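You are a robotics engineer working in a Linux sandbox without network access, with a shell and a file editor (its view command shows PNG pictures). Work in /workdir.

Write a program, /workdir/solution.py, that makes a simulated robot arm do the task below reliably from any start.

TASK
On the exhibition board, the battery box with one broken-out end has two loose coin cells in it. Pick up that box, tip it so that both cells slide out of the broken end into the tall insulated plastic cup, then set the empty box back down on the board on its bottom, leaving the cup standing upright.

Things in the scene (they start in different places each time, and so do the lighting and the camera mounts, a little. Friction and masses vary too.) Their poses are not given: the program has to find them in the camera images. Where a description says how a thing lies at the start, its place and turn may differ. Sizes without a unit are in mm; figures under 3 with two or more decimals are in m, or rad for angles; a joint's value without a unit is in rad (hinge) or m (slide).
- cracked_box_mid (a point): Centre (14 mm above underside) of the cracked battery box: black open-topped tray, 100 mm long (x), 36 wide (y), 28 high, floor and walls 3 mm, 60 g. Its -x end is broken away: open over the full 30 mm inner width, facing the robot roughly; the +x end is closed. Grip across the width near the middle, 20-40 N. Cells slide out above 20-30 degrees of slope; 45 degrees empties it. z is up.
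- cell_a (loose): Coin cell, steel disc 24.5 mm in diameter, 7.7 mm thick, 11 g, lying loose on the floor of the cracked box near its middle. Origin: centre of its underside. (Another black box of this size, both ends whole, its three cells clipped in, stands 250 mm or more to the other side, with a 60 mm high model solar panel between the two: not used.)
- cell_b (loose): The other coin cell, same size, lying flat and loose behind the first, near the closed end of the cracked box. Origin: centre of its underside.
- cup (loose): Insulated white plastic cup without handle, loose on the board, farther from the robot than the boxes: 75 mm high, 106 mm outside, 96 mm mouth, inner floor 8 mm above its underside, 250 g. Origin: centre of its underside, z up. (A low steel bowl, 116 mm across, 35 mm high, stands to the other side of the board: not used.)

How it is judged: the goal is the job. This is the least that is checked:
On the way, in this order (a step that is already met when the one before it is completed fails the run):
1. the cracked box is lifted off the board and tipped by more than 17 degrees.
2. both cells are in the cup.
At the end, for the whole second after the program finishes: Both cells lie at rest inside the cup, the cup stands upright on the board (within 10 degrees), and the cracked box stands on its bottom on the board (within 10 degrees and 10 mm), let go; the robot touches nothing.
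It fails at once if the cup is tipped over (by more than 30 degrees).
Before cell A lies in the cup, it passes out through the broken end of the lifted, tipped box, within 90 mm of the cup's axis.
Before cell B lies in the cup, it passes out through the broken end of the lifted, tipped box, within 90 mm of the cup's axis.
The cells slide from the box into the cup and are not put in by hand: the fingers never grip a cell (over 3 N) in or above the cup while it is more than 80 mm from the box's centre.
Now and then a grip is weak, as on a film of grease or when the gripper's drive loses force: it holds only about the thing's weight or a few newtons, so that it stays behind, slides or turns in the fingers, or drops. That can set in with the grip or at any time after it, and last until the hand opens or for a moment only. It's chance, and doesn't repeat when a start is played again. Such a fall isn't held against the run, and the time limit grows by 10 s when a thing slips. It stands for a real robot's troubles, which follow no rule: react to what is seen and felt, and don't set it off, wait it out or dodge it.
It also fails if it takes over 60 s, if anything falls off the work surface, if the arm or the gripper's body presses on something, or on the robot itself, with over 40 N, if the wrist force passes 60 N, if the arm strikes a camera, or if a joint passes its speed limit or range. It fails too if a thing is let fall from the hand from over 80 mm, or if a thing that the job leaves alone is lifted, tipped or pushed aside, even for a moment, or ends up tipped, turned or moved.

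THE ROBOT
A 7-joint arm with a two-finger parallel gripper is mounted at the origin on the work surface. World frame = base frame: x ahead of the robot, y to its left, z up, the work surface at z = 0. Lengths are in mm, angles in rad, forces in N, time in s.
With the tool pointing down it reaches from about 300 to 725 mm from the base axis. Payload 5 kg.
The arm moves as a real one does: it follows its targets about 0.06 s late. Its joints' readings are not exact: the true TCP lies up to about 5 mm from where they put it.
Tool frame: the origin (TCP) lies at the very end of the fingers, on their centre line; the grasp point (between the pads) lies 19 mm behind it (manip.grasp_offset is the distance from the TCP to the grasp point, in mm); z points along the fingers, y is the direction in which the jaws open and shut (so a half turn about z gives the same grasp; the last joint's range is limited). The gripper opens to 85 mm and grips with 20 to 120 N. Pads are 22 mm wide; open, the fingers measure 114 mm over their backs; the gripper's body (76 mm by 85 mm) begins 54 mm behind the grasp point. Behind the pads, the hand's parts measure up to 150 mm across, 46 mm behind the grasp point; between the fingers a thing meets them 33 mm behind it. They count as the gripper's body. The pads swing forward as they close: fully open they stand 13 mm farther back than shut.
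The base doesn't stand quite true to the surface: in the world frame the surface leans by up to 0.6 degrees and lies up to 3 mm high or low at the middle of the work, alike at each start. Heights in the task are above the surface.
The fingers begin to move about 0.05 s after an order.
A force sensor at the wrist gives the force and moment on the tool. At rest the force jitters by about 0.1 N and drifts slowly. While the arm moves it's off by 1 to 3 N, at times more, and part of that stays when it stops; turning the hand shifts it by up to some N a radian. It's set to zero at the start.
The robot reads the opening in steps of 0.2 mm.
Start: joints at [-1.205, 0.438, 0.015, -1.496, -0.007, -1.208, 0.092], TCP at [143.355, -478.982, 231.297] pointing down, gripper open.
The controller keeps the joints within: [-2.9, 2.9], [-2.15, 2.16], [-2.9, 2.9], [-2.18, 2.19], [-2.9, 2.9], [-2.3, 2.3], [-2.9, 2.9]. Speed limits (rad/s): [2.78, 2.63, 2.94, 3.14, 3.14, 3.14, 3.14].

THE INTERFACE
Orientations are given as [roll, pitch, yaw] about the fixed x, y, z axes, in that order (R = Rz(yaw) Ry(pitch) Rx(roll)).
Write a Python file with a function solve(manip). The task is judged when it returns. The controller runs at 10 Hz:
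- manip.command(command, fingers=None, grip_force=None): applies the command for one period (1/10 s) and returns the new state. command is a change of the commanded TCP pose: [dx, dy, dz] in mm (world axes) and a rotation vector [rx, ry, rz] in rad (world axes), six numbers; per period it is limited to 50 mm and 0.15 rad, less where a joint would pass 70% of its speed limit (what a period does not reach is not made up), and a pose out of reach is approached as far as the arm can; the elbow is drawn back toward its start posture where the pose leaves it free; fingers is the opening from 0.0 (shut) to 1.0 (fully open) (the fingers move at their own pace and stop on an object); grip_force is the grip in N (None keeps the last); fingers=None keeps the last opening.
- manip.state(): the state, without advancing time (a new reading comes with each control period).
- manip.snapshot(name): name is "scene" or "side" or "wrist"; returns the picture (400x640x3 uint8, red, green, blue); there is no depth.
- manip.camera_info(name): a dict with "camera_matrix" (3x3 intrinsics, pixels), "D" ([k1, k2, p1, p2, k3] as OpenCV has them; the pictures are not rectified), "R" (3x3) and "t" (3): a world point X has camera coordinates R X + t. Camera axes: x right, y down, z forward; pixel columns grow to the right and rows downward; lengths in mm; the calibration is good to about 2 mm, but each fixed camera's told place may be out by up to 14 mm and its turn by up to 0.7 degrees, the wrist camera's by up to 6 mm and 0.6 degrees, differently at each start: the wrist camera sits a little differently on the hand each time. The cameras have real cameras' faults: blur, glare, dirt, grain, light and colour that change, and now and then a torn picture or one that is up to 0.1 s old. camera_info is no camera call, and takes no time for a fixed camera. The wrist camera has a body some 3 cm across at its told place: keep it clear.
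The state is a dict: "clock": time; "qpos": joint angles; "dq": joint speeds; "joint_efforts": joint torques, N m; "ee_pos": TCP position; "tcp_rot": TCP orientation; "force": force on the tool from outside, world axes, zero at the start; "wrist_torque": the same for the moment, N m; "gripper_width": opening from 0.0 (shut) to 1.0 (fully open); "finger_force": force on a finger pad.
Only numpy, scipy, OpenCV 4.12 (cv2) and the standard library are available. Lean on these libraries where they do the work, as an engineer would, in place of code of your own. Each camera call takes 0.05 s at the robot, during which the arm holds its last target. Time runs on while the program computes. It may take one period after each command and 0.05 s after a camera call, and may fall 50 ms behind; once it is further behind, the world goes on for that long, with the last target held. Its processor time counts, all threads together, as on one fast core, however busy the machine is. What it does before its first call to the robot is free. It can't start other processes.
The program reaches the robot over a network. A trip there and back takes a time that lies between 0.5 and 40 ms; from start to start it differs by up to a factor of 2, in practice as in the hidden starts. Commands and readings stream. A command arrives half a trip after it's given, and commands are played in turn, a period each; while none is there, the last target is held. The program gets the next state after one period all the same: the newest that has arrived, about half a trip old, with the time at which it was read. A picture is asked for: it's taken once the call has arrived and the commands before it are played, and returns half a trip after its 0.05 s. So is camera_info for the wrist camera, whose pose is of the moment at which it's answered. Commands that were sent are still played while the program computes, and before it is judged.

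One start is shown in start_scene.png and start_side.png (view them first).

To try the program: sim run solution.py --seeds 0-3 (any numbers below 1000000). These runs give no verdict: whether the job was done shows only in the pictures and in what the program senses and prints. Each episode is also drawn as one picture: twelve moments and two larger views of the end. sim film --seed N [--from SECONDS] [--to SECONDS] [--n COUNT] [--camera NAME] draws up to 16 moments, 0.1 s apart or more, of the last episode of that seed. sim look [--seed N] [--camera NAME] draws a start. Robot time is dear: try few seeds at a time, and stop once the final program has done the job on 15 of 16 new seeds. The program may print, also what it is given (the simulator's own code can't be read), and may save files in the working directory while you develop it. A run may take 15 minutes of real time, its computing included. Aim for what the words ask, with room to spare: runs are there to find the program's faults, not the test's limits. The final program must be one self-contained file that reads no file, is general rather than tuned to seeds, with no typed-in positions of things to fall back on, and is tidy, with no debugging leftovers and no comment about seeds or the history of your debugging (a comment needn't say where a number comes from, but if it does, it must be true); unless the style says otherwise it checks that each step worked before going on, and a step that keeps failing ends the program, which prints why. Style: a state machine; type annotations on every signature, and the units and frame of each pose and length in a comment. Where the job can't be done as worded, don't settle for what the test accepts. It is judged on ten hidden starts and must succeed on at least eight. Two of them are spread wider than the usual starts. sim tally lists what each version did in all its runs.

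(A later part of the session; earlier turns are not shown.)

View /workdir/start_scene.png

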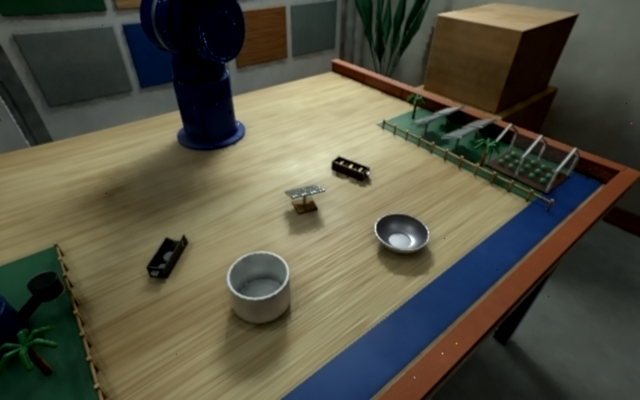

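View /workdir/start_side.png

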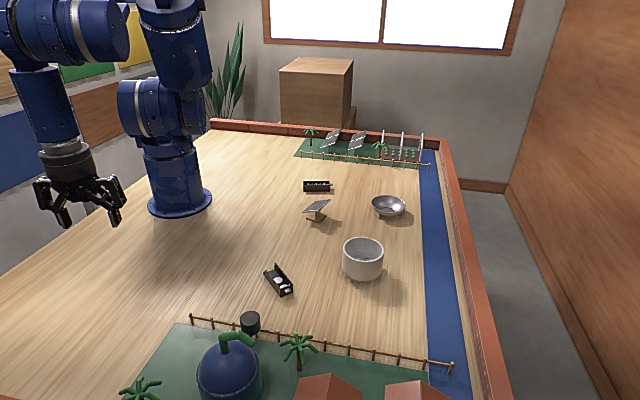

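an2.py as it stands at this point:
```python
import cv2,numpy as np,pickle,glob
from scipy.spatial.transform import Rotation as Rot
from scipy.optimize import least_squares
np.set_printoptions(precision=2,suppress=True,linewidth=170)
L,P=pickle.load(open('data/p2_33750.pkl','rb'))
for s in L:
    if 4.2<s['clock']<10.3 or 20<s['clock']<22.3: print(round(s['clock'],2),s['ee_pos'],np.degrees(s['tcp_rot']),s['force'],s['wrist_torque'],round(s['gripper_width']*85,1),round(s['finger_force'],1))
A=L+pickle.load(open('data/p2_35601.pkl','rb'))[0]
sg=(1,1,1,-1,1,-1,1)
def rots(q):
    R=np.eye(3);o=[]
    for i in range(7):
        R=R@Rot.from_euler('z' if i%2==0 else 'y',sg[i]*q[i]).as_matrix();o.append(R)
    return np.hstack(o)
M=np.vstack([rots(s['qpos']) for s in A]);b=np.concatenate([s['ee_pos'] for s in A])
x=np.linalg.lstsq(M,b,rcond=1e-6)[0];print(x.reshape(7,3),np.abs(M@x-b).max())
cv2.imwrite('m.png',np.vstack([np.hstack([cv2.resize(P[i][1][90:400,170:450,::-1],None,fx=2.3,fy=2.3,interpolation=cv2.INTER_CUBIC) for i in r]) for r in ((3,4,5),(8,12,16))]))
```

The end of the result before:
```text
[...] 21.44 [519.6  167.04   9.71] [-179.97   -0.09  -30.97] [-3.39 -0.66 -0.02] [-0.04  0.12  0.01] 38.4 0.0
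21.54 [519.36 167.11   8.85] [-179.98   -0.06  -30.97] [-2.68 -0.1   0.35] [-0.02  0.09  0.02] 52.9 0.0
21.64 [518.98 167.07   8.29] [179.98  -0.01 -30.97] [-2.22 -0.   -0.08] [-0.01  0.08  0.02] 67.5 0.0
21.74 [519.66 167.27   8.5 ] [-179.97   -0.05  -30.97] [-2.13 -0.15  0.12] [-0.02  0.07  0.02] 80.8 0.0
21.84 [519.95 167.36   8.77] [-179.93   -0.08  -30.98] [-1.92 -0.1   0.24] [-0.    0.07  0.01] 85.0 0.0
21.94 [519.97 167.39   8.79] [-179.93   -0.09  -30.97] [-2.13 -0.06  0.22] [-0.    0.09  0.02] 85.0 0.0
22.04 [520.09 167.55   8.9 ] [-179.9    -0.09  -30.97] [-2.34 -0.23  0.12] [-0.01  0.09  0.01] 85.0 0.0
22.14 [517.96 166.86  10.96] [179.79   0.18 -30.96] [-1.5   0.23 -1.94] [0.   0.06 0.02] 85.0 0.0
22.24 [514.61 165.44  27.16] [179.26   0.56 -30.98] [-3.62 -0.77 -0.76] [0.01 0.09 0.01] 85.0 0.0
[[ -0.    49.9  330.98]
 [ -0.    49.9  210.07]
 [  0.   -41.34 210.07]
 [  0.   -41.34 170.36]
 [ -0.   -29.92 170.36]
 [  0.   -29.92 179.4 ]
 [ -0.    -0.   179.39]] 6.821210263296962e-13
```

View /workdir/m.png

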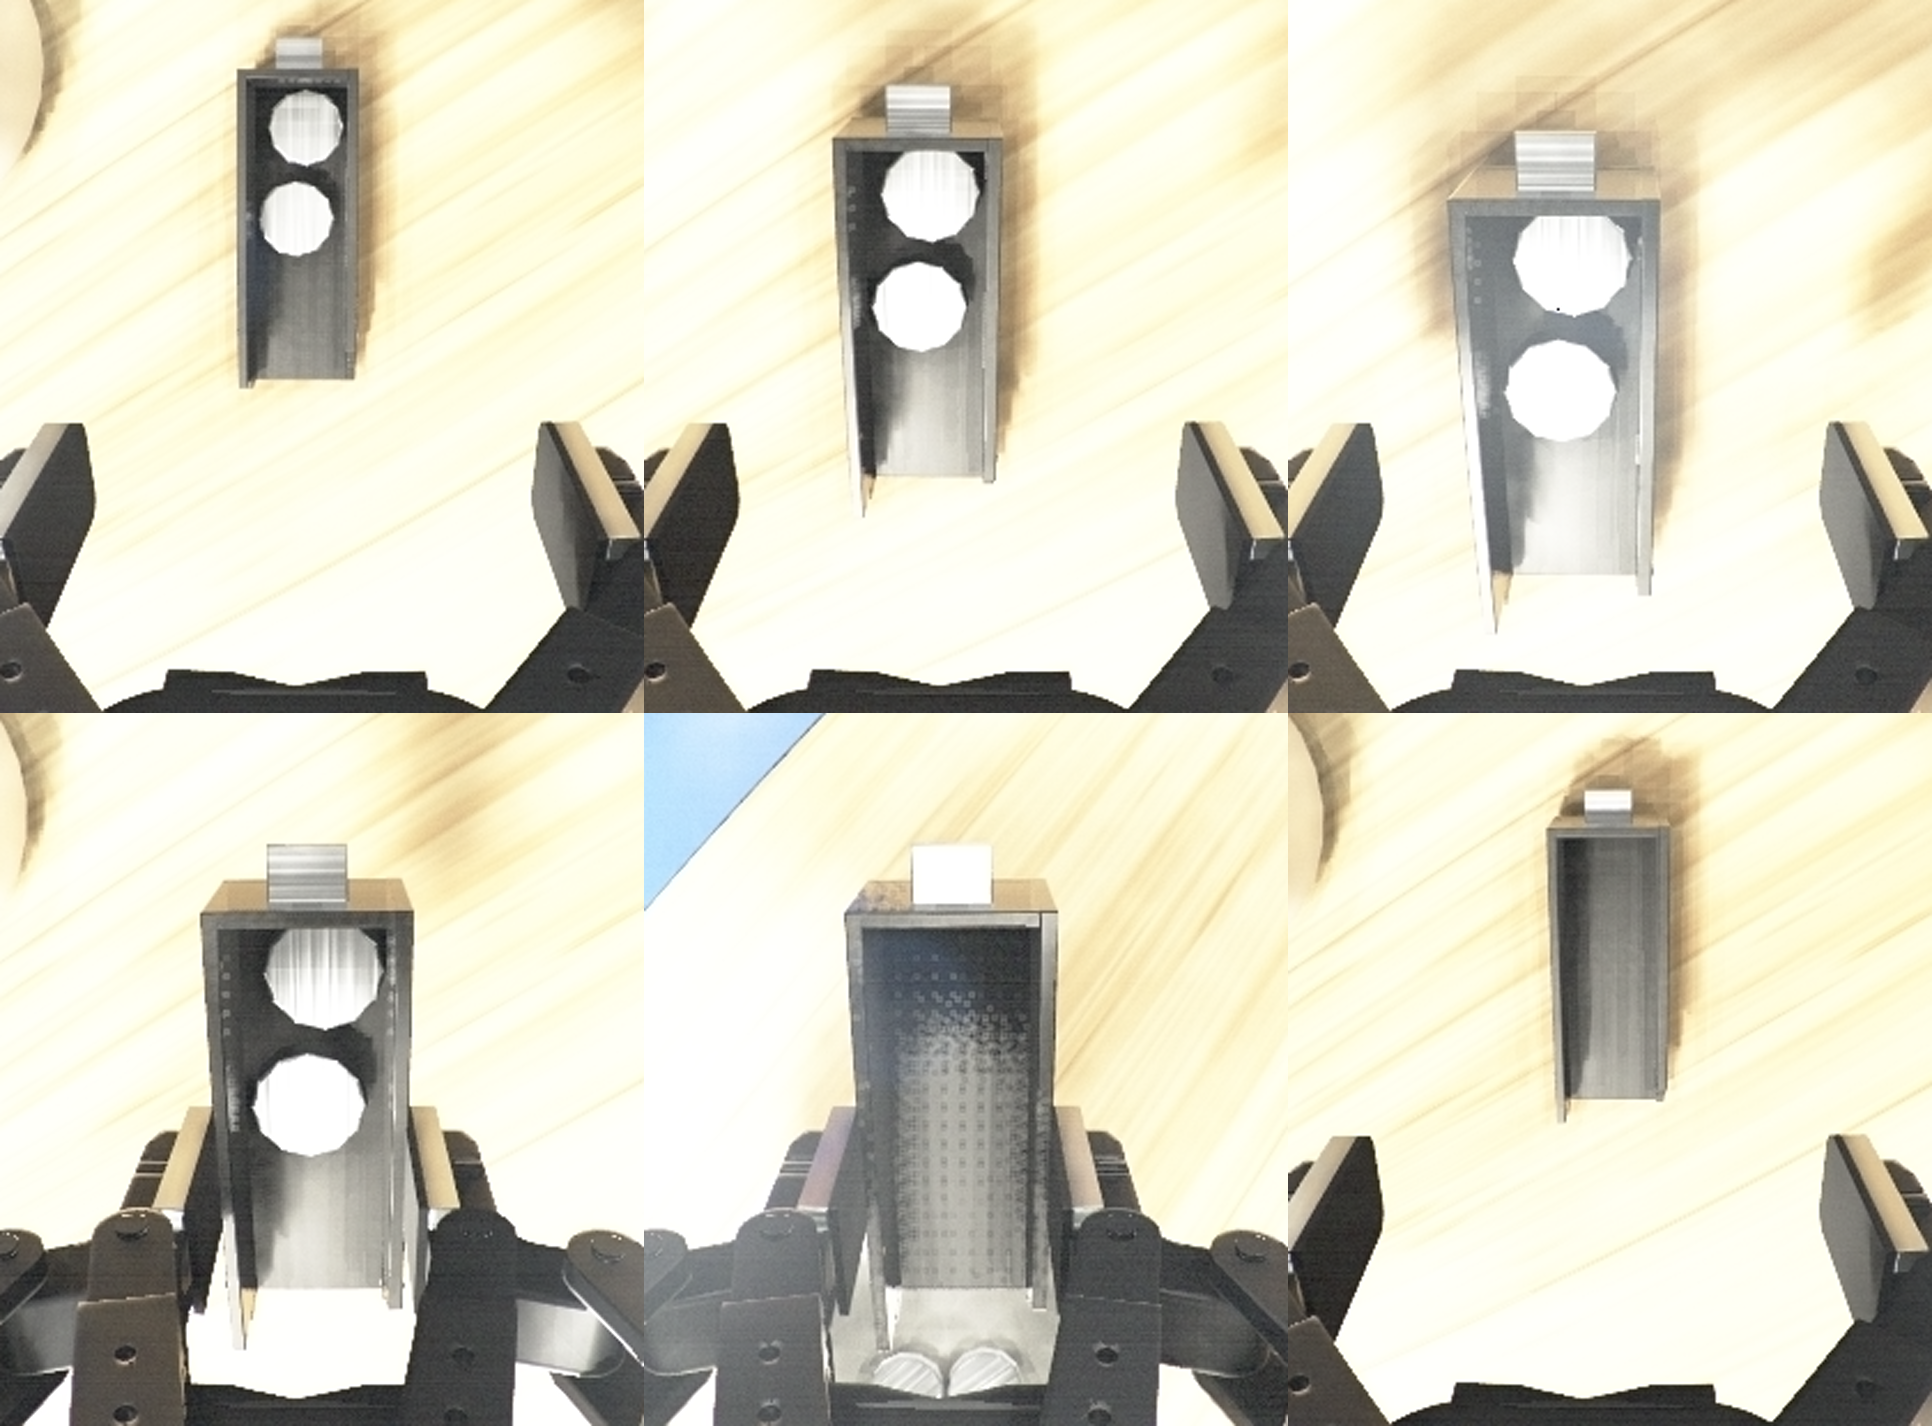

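```bash
cd /workdir; cat > vis.py <<'E'
"""Pour the two coin cells from the cracked battery box into the cup.

Units: lengths in mm, angles in rad, forces in N, times in s, unless stated otherwise.
Frames:
  world   the robot's base: x ahead, y left, z up, the board near z = 0
  tool    origin at the TCP, z along the fingers, y across the jaws
  box     origin in the middle of the underside, x toward the closed end, z up
  camera  x right, y down, z forward
A Pose is a 4x4 matrix (translation in mm); "a in b" maps a's coordinates to b's.
"""

from dataclasses import dataclass
from enum import Enum, auto
from itertools import combinations, product
from typing import Any, Callable, NamedTuple, Optional

import cv2
import numpy as np
from numpy.typing import ArrayLike
from scipy import ndimage
from scipy.optimize import differential_evolution
from scipy.spatial.transform import Rotation

Array = np.ndarray
Pose = np.ndarray

# The things (mm).
BOX_HALF = np.array([50.0, 18.0, 14.0])  # half sizes, box frame
BOX_MID = np.array([0.0, 0.0, 14.0])  # box frame
BOX_LIP = np.array([-50.0, 0.0, 0.0])  # lower edge of the broken end, box frame
BOX_WALL = 3.0
TAB_END, TAB_HALF_WIDTH, TAB_TOP = 60.0, 7.0, 20.0  # steel tab on the closed end, box frame
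CELL_RADIUS, CELL_HEIGHT = 12.25, 7.7
CUP_RADIUS, CUP_MOUTH_RADIUS, CUP_HEIGHT, CUP_FLOOR = 53.0, 48.0, 75.0, 8.0

# The gripper (mm, tool frame).
MAX_OPENING = 85.0
PAD_HALF_WIDTH, PAD_THICKNESS, PAD_LENGTH = 11.0, 7.0, 37.0
OPEN_TIP_Z = -13.0

# The part of the board that is searched: (min, max) along world x and y, mm.
WORK_AREA = ((330.0, 800.0), (-390.0, 390.0))


# ---------------------------------------------------------------- geometry

def pose(position: ArrayLike = (0, 0, 0), rpy: ArrayLike = (0, 0, 0)) -> Pose:
    """Pose, or stack of poses, from position (mm) and roll, pitch, yaw in the parent frame."""
    rotation = Rotation.from_euler("xyz", rpy).as_matrix()
    result = np.zeros(np.broadcast_shapes(rotation.shape[:-2], np.shape(position)[:-1]) + (4, 4))
    result[..., :3, :3], result[..., :3, 3], result[..., 3, 3] = rotation, position, 1.0
    return result


def inverse(a_in_b: Pose) -> Pose:
    """b in a."""
    return np.linalg.inv(a_in_b)


def apply(a_in_b: Pose, points: ArrayLike) -> Array:
    """Points (mm) from frame a to frame b; a stack of poses gives a stack of point sets."""
    shift = a_in_b[:3, 3] if a_in_b.ndim == 2 else a_in_b[:, None, :3, 3]
    return np.asarray(points) @ np.swapaxes(a_in_b[..., :3, :3], -1, -2) + shift


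def heading(frame: Pose) -> float:
    """Direction of a frame's x axis about its parent's z."""
    return float(np.arctan2(frame[1, 0], frame[0, 0]))


def azimuth(point: Array) -> float:
    """Direction of a point (world, mm) from the robot's base."""
    return float(np.arctan2(point[1], point[0]))


def wrap(angle: float) -> float:
    """The same angle within a half turn of zero."""
    return (angle + np.pi) % (2 * np.pi) - np.pi


def separation(first: Pose, second: Pose) -> tuple[float, float]:
    """Distance (mm) and angle between two poses given in the same frame."""
    step = inverse(first) @ second
    return float(np.linalg.norm(step[:3, 3])), float(Rotation.from_matrix(step[:3, :3]).magnitude())


def plane_grid(area: ArrayLike, height: float, step: float) -> Array:
    """Points (rows along x, columns along y) covering ((x0, x1), (y0, y1)) at a height; mm."""
    x, y = np.meshgrid(*(np.arange(low, high, step) for low, high in area), indexing="ij")
    return np.stack([x, y, np.full_like(x, height)], axis=-1)


# ---------------------------------------------------------------- vision

@dataclass
class View:
    """A picture and the camera that took it."""

    image: Array  # red, green, blue
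    matrix: Array  # intrinsics, pixels
    distortion: Array
    camera: Pose  # camera in world

    def pixels(self, points: Array) -> Array:
        """Pixels of points (camera frame, mm); cv2.projectPoints is too slow for searches."""
        k1, k2, _, _, k3 = self.distortion
        x, y = points[..., 0] / points[..., 2], points[..., 1] / points[..., 2]
        r2 = x * x + y * y
        gain = 1 + r2 * (k1 + r2 * (k2 + r2 * k3))
        (fx, _, cx), (_, fy, cy) = self.matrix[:2]
        return np.stack([fx * gain * x + cx, fy * gain * y + cy], axis=-1).astype(np.float32)

    def colours(self, grid: Array, frame: Pose = np.eye(4)) -> Array:
        """The picture redrawn on a grid of points (mm) of a frame that is given in world."""
        points = apply(inverse(self.camera) @ frame, grid)
        return sample(self.image, self.pixels(points)).astype(np.float32)


class Edges(NamedTuple):
    """Points along the visible edges of a thing, in its own frame."""

    points: Array  # mm
    outward: Array  # directions that lead off the thing
    dark: Array  # True where the thing is darker than what lies beyond the edge


class Fit(NamedTuple):
    """Where a thing was found."""

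    pose: Pose  # thing in world
    score: float  # 1 if all of its edges show clearly


def sample(image: Array, pixels: Array) -> Array:
    """Image values at a 2-D array of pixels."""
    return cv2.remap(image, pixels, None, cv2.INTER_LINEAR, borderMode=cv2.BORDER_REPLICATE)


def lightness(values: Array) -> Array:
    """Logarithmic brightness, whose differences hardly depend on the lighting."""
    return np.log(values.astype(np.float32) + 20.0)


def peaks(scores: Array, spacing: int, count: int) -> list[tuple[int, int]]:
    """Indices of the highest scores that lie more than spacing grid steps apart, best first."""
    scores, found = scores.copy(), []
    for _ in range(count):
        column, row = cv2.minMaxLoc(scores)[3]
        found.append((row, column))
        cv2.circle(scores, (column, row), spacing, -1e6, cv2.FILLED)
    return found


def make_edges(segments: list[tuple[ArrayLike, ArrayLike, ArrayLike, bool]], step: float) -> Edges:
    """Points every step mm along segments (start, end, outward, dark) in a thing's frame."""
    rows = []
    for start, end, outward, dark in segments:
        count = max(2, round(np.linalg.norm(np.subtract(end, start)) / step))
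        rows += [(point, outward, dark) for point in np.linspace(start, end, count + 2)[1:-1]]
    return Edges(*(np.array(column) for column in zip(*rows)))


def finger_edges() -> Edges:
    """Outline of the fully open pads as the wrist camera sees it (tool frame)."""
    segments = []
    for side in (-1, 1):
        near = np.array([PAD_HALF_WIDTH, side * MAX_OPENING / 2, OPEN_TIP_Z])
        far = near * [-1, 1, 1]
        segments += [(near, near + [0, side * PAD_THICKNESS, 0], (1, 0, 1), True),
                     (near, far, (0, -side, 1), True),
                     (far, far - [0, 0, PAD_LENGTH / 2], (-1, -side, 0), True)]
    return make_edges(segments, 1.0)


def box_edges(eye: Array) -> Edges:
    """Edges of the cracked box that show from the point eye (box frame, mm)."""
    axes, segments = np.eye(3), []
    for (i, j), sign_i, sign_j in product(combinations(range(3), 2), (-1, 1), (-1, 1)):
        outward = sign_i * axes[i] + sign_j * axes[j]
        middle, half = BOX_MID + outward * BOX_HALF, axes[3 - i - j] * BOX_HALF
        faces_seen = np.count_nonzero((eye - middle) * outward > 0)
        if outward[0] < 0 < outward[2]:  # no wall here: the floor's end makes the outline
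            if faces_seen == 1:
                middle[2] = BOX_WALL
                segments.append((middle - half, middle + half, outward, True))
        elif faces_seen == 1 or (faces_seen == 2 and outward[2] > 0):
            segments.append((middle - half, middle + half, outward, faces_seen == 1))
    if eye[2] > TAB_TOP:
        left, right = ((TAB_END, side * TAB_HALF_WIDTH, TAB_TOP) for side in (1, -1))
        segments += [(left, right, axes[0], False),
                     (left, (BOX_HALF[0], *left[1:]), axes[1], False),
                     (right, (BOX_HALF[0], *right[1:]), -axes[1], False)]
    return make_edges(segments, 4.0)


def fit_edges(view: View, edges: Edges, guess: Pose, span: ArrayLike, pull: float = 0.0,
              effort: int = 10) -> Fit:
    """Pose near guess (thing in world) at which a thing's edges show best in the picture.

    span bounds the change: x, y, z (mm) and roll, pitch, yaw, in the thing's frame.
    pull is the score that a change by the whole span costs; effort sizes the search.
    """
    span = np.asarray(span, dtype=float)
    free = np.diag(span)[span > 0]
    light = cv2.GaussianBlur(lightness(view.image[..., 1]), (0, 0), 0.7)
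    guess_in_camera = inverse(view.camera) @ guess

    def change(shares: Array) -> Pose:
        values = shares.T @ free
        return pose(values[..., :3], values[..., 3:])

    def cost(shares: Array) -> Array:
        thing_in_camera = guess_in_camera @ change(shares)
        on_edge = view.pixels(apply(thing_in_camera, edges.points))
        across = view.pixels(apply(thing_in_camera, edges.points + edges.outward)) - on_edge
        across /= np.hypot(across[..., :1], across[..., 1:]) + 1e-6
        score = 0.0
        for reach, weight in ((0.8, 0.5), (2.0, 0.3), (5.0, 0.2)):  # pixels to either side
            rise = sample(light, on_edge + reach * across) - sample(light, on_edge - reach * across)
            rise = np.where(edges.dark, rise, np.abs(rise))
            score += weight * (rise / (np.abs(rise) + 0.25)).mean(axis=1)
        return pull * np.linalg.norm(shares, axis=0) - score

    best = differential_evolution(cost, [(-1, 1)] * len(free), x0=np.zeros(len(free)),
                                  popsize=effort, maxiter=3 * effort, tol=0.002, recombination=0.9,
                                  vectorized=True, updating="deferred", polish=False,
                                  rng=np.random.default_rng(0))
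    return Fit(guess @ change(best.x), -float(best.fun))


def fit_box(view: View, guess: Pose, span: ArrayLike, pull: float = 0.0, effort: int = 10) -> Fit:
    """fit_edges for the cracked box; guess is box in world."""
    return fit_edges(view, box_edges((inverse(guess) @ view.camera)[:3, 3]), guess, span, pull, effort)


def circle_scores(colours: Array, inner: float, outer: float) -> Array:
    """How well edges line up with a ring (radii in grid steps) about each grid point, up to 1."""
    light = cv2.GaussianBlur(lightness(colours[..., 2]), (0, 0), 0.8)
    gx, gy = cv2.Sobel(light, -1, 1, 0, scale=1 / 8), cv2.Sobel(light, -1, 0, 1, scale=1 / 8)
    energy = gx * gx + gy * gy + 0.02 ** 2
    size = int(outer) + 1
    rows, columns = np.mgrid[-size:size + 1, -size:size + 1]
    radius, angle = np.hypot(rows, columns), np.arctan2(rows, columns)
    ring = (radius >= inner) & (radius <= outer)
    ring = ring / ring.sum()
    return (cv2.filter2D((gx * gx - gy * gy) / energy, -1, ring * np.cos(2 * angle))
            + cv2.filter2D(2 * gx * gy / energy, -1, ring * np.sin(2 * angle)))


def find_cup(overhead: View, fixed: list[View]) -> tuple[Array, float]:
    """Middle of the cup's underside (world, mm) and a score up to 1.

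    Only a rim of the cup's size and height makes a ring at the same place in all cameras.
    """
    step, slack = 2.0, 21  # mm; grid steps over which the fixed cameras may disagree
    grid = plane_grid(WORK_AREA, CUP_HEIGHT, step)
    rings = [circle_scores(view.colours(grid), CUP_MOUTH_RADIUS / step - 1, CUP_RADIUS / step + 1)
             for view in (overhead, *fixed)]
    scores = (rings[0] + sum(ndimage.maximum_filter(ring, slack) for ring in rings[1:])) / len(rings)
    best = peaks(scores, 1, 1)[0]
    return grid[best] * [1, 1, 0], float(scores[best])


def find_boxes(view: View) -> list[Fit]:
    """Dark oblong things on the board, each fitted as a box facing the robot, best first."""
    step = 4.0  # mm
    grid = plane_grid(WORK_AREA, BOX_MID[2], step)
    green = view.colours(grid)[..., 1].astype(np.uint8)
    darkness = np.clip(lightness(cv2.medianBlur(green, 51)) - lightness(green), 0.0, 0.8)
    darkness = ndimage.grey_closing(darkness, 7)  # covers the bright cells
    x, y = np.mgrid[-18:19, -18:19] * step
    angles, responses = np.linspace(-np.pi / 2, np.pi / 2, 18, endpoint=False), []
    for angle in angles:
        beyond = np.maximum(np.abs(x * np.cos(angle) + y * np.sin(angle)) - BOX_HALF[0],
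                            np.abs(y * np.cos(angle) - x * np.sin(angle)) - BOX_HALF[1])
        inside, around = beyond < 0, (beyond > 4) & (beyond < 16)
        responses.append(cv2.filter2D(darkness, -1, inside / inside.sum() - around / around.sum()))
    fits = []
    for index in peaks(np.max(responses, axis=0), 14, 5):
        place, angle = grid[index] * [1, 1, 0], angles[np.argmax(responses, axis=0)[index]]
        if np.cos(angle - azimuth(place)) < 0:
            angle += np.pi
        fits.append(fit_box(view, pose(place, (0, 0, angle)), (16, 12, 0, 0, 0, 0.3)))
    return sorted(fits, key=lambda fit: -fit.score)


def brass_share(view: View, box: Pose) -> float:
    """Share of the inside of a box (box in world) that is as yellow as the whole box's clips."""
    colours = view.colours(plane_grid(((-38, 38), (-8, 8)), BOX_MID[2], 1.0), box)
    light = lightness(colours)
    yellowness = np.minimum(light[..., 0], light[..., 1]) - light[..., 2]
    return float(np.mean(yellowness > np.percentile(yellowness, 30) + 0.2))


def find_cells(view: View, frame: Pose, area: ArrayLike, floor: float) -> list[tuple[Array, float]]:
    """The likeliest cells lying flat in an area of a frame (given in world), best first.

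    area is ((x0, x1), (y0, y1)) and floor the height lain on, mm in that frame.
    Each cell is the middle of its underside (world, mm) with a score up to 1.
    """
    step, border = 0.8, 20  # mm; grid steps
    grid = plane_grid(np.add(area, (-border * step, border * step)), floor + CELL_HEIGHT, step)
    scores = circle_scores(view.colours(grid, frame), CELL_RADIUS / step - 1.5, CELL_RADIUS / step + 1)
    grid, scores = (values[border:-border, border:-border] for values in (grid, scores))
    return [(apply(frame, grid[index] - [0, 0, CELL_HEIGHT]), float(scores[index]))
            for index in peaks(scores, round(CELL_RADIUS / step), 4)]
E
cat > dev.py <<'E'
import pickle,glob,time,importlib,sys,os
exec(open('vis.py').read())
np.set_printoptions(precision=2,suppress=True,linewidth=170)
def mk(p,corr=np.eye(4)):
    c=p[2];T=np.eye(4);T[:3,:3]=c['R'];T[:3,3]=c['t']
    return View(p[1],c['camera_matrix'],c['D'],inverse(T)@corr)
def tool(p): return pose(p[3]['ee_pos'],p[3]['tcp_rot'])
MOUNT=pose((81.44,9.35,-141.95),np.radians((-18.5,-.062,89.986)))
def calib(p):
    v=mk(p);v.camera=MOUNT
    f=fit_edges(v,finger_edges(),np.eye(4),(9,9,9,0,0,0),effort=20)
    return inverse(MOUNT)@inverse(f.pose)@MOUNT,f
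def draw(im,v,T,e=None,col=(0,0,255),k=1):
    e=e or box_edges((inverse(T)@v.camera)[:3,3])
    for u in v.pixels(apply(inverse(v.camera)@T,e.points)): cv2.circle(im,tuple(np.round((u+.5)*k-.5).astype(int).tolist()),1,col,-1)
def big(v,k=1): return cv2.resize(v.image[...,::-1],None,fx=k,fy=k,interpolation=cv2.INTER_CUBIC)
def six(T): return np.r_[T[:3,3],Rotation.from_matrix(T[:3,:3]).as_euler('xyz',degrees=True)]
def mont(ims,n=3,f='m.png'):
    ims=list(ims)
    while len(ims)%n:ims.append(ims[0]*0)
    cv2.imwrite(f,np.vstack([np.hstack(ims[i:i+n]) for i in range(0,len(ims),n)]))
E
cat > t1.py <<'E'
from dev import *
ims=[]
for f in sorted(glob.glob('data/p[12]*')):
    P=pickle.load(open(f,'rb'))[1];w=P[3 if 'p1' in f else 2]
    t=time.process_time();C,ff=calib(w);v=mk(w,C);t1=time.process_time()
    print(f,ff.pose[:3,3],round(ff.score,2),calib(P[2])[1].pose[:3,3],find_cup(v,[mk(P[0]),mk(P[1])]));t2=time.process_time()
    B=find_boxes(v);print('  ',[(round(b.score,2),round(brass_share(v,b.pose),2)) for b in B],np.array([t1-t,t2-t1,time.process_time()-t2]))
    im=big(v);[draw(im,v,b.pose) for b in B[:2]];draw(im,v,tool(w),finger_edges());ims.append(im)
P=pickle.load(open('data/p2_33750.pkl','rb'))[1];C,_=calib(P[2]);v=mk(P[2],C)
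b=min(find_boxes(v)[:2],key=lambda b:brass_share(v,b.pose));print(six(b.pose));ims2=[]
for i in range(3,17):
    v=mk(P[i],C);T=v.camera@inverse(MOUNT@C);t=time.process_time()
    if i in(3,4,5,6,16):
        f=fit_box(v,b.pose,(10,10,10,0,0,.15),effort=15);H=inverse(T)@f.pose;print('flip',fit_box(v,b.pose@pose(rpy=(0,0,np.pi)),(10,10,10,0,0,.15)).score,six(f.pose))
    else: f=fit_box(v,T@H,(20,1.5,20,0,.7,0),pull=.1,effort=20)
    print(i,six(inverse(T)@f.pose),round(f.score,2),np.array([c[1] for c in find_cells(v,f.pose,((-50,38),(-4,4)),3)]),brass_share(v,f.pose),round(time.process_time()-t,2))
    im=big(v,2);draw(im,v,f.pose,k=2);ims2.append(im[180:780,470:740])
v=mk(P[17],C);print(find_cells(v,pose((634,256,0)),((-40,40),(-40,40)),8))
mont(ims);mont(ims2,7,'m1.png')
E
python3 t1.py
```

View /workdir/m.png

View /workdir/m1.png

```text
data/p1_33057.pkl [-4.89  1.95 -1.25] 0.61 [-5.07  1.88 -1.04] (array([ 650., -120.,    0.]), 0.8201666474342346)
   [(0.47, 0.06), (0.46, 0.0), (0.25, 0.0), (0.25, 0.01), (0.16, 0.0)] [0.04 0.11 0.14]
data/p1_33215.pkl [ 0.57  1.27 -3.75] 0.63 [-0.13  1.26 -4.47] (array([634., 166.,   0.]), 0.781467616558075)
   [(0.54, 0.0), (0.34, 0.38), (0.27, 0.06), (0.26, 0.01), (0.24, 0.0)] [0.03 0.09 0.16]
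data/p1_33340.pkl [0.34 1.24 2.78] 0.71 [0.31 1.24 2.71] (array([666., -62.,   0.]), 0.6737543940544128)
   [(0.56, 0.0), (0.35, 0.0), (0.33, 0.24), (0.29, 0.0), (0.28, 0.0)] [0.03 0.09 0.13]
data/p1_33750.pkl [-2.58  3.05 -3.3 ] 0.66 [-3.48  2.95 -3.62] (array([640., 258.,   0.]), 0.6572535037994385)
   [(0.43, 0.18), (0.4, 0.0), (0.38, 0.02), (0.35, 0.0), (0.21, 0.0)] [0.03 0.07 0.12]
data/p1_34585.pkl [3.55 2.48 0.95] 0.75 [3.54 2.46 1.01] (array([638., 190.,   0.]), 0.7539868950843811)
   [(0.47, 0.0), (0.42, 0.0), (0.36, 0.06), (0.33, 0.0), (0.29, 0.05)] [0.02 0.07 0.13]
data/p1_35601.pkl [-3.22 -2.88 -2.77] 0.62 [-2.87 -2.89 -2.79] (array([ 674., -158.,    0.]), 0.7624465823173523)
   [(0.52, 0.0), (0.47, 0.01), (0.36, 0.03), (0.31, 0.0), (0.2, 0.0)] [0.02 0.08 0.13]
data/p2_33750.pkl [-3.6   2.98 -4.05] 0.68 [-3.6   2.98 -4.05] (array([638., 258.,   0.]), 0.6479312181472778)
   [(0.47, 0.15), (0.46, 0.0), (0.29, 0.0), (0.25, 0.0), (0.24, 0.05)] [0.02 0.06 0.14]
data/p2_35601.pkl [-2.99 -2.84 -2.76] 0.65 [-2.99 -2.84 -2.76] (array([ 670., -158.,    0.]), 0.7433484196662903)
   [(0.51, 0.0), (0.49, 0.01), (0.35, 0.03), (0.3, 0.0), (0.24, 0.0)] [0.02 0.07 0.13]
[522.95 173.37   0.     0.     0.   -29.08]
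flip 0.42365726828575134 [524.25 170.28  -6.89   0.     0.   -31.98]
3 [  9.04  -4.83 112.39 179.73 -11.62   0.94] 0.46 [0.85 0.81 0.34 0.26] 0.0 0.06
flip 0.32850223779678345 [521.07 173.53  -9.97   0.     0.   -33.18]
4 [   0.34   -7.09   58.02 -179.76    0.13    2.4 ] 0.35 [0.86 0.71 0.31 0.3 ] 0.0 0.08
flip 0.21301035583019257 [524.99 169.7   -4.97   0.     0.   -31.84]
5 [  2.28  -4.43  15.89 179.79  -0.1    0.79] 0.25 [0.65 0.62 0.25 0.24] 0.0 0.08
flip 0.23768235743045807 [521.76 163.37  -5.04   0.     0.   -27.96]
6 [  2.72   2.87  15.05 179.77  -0.12  -3.1 ] 0.26 [0.74 0.67 0.31 0.23] 0.0 0.09
7 [  2.92   2.86  14.66 179.77   0.35  -3.1 ] 0.27 [0.75 0.65 0.3  0.23] 0.0 0.06
8 [  2.78   2.85  14.93 179.77   0.25  -3.1 ] 0.31 [0.75 0.67 0.31 0.22] 0.0 0.06
9 [ -5.86   3.32  15.27 179.76 -16.48  -3.03] 0.26 [0.76 0.56 0.41 0.36] 0.0 0.06
10 [  2.42   2.89  15.35 179.77  -0.66  -3.09] 0.23 [0.61 0.56 0.33 0.26] 0.0 0.07
11 [  2.19   2.84  14.42 179.77   2.78  -3.11] 0.26 [0.26 0.24 0.23 0.21] 0.0 0.07
12 [  2.53   2.84  13.48 179.77   2.72  -3.11] 0.27 [0.29 0.25 0.25 0.18] 0.0 0.07
13 [  2.55   2.86  14.99 179.77   0.5   -3.1 ] 0.25 [0.3  0.3  0.29 0.26] 0.0 0.07
14 [ -5.63   3.48  14.56 179.76 -16.31  -3.03] 0.27 [0.39 0.36 0.28 0.27] 0.0 0.06
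15 [  2.62   2.87  15.05 179.77   0.07  -3.1 ] 0.31 [0.3  0.29 0.21 0.15] 0.0 0.06
flip 0.37946656346321106 [523.26 161.81   1.62   0.     0.   -31.48]
16 [  5.15   2.43 109.33 179.99  -0.15   0.48] 0.43 [0.3  0.29 0.24 0.21] 0.0 0.06
[(array([614.8, 276. ,   8. ]), 0.544853687286377), (array([632.4, 290.4,   8. ]), 0.35818517208099365), (array([614. , 242.4,   8. ]), 0.23095712065696716), (array([672.4, 219.2,   8. ]), 0.18268698453903198)]
```

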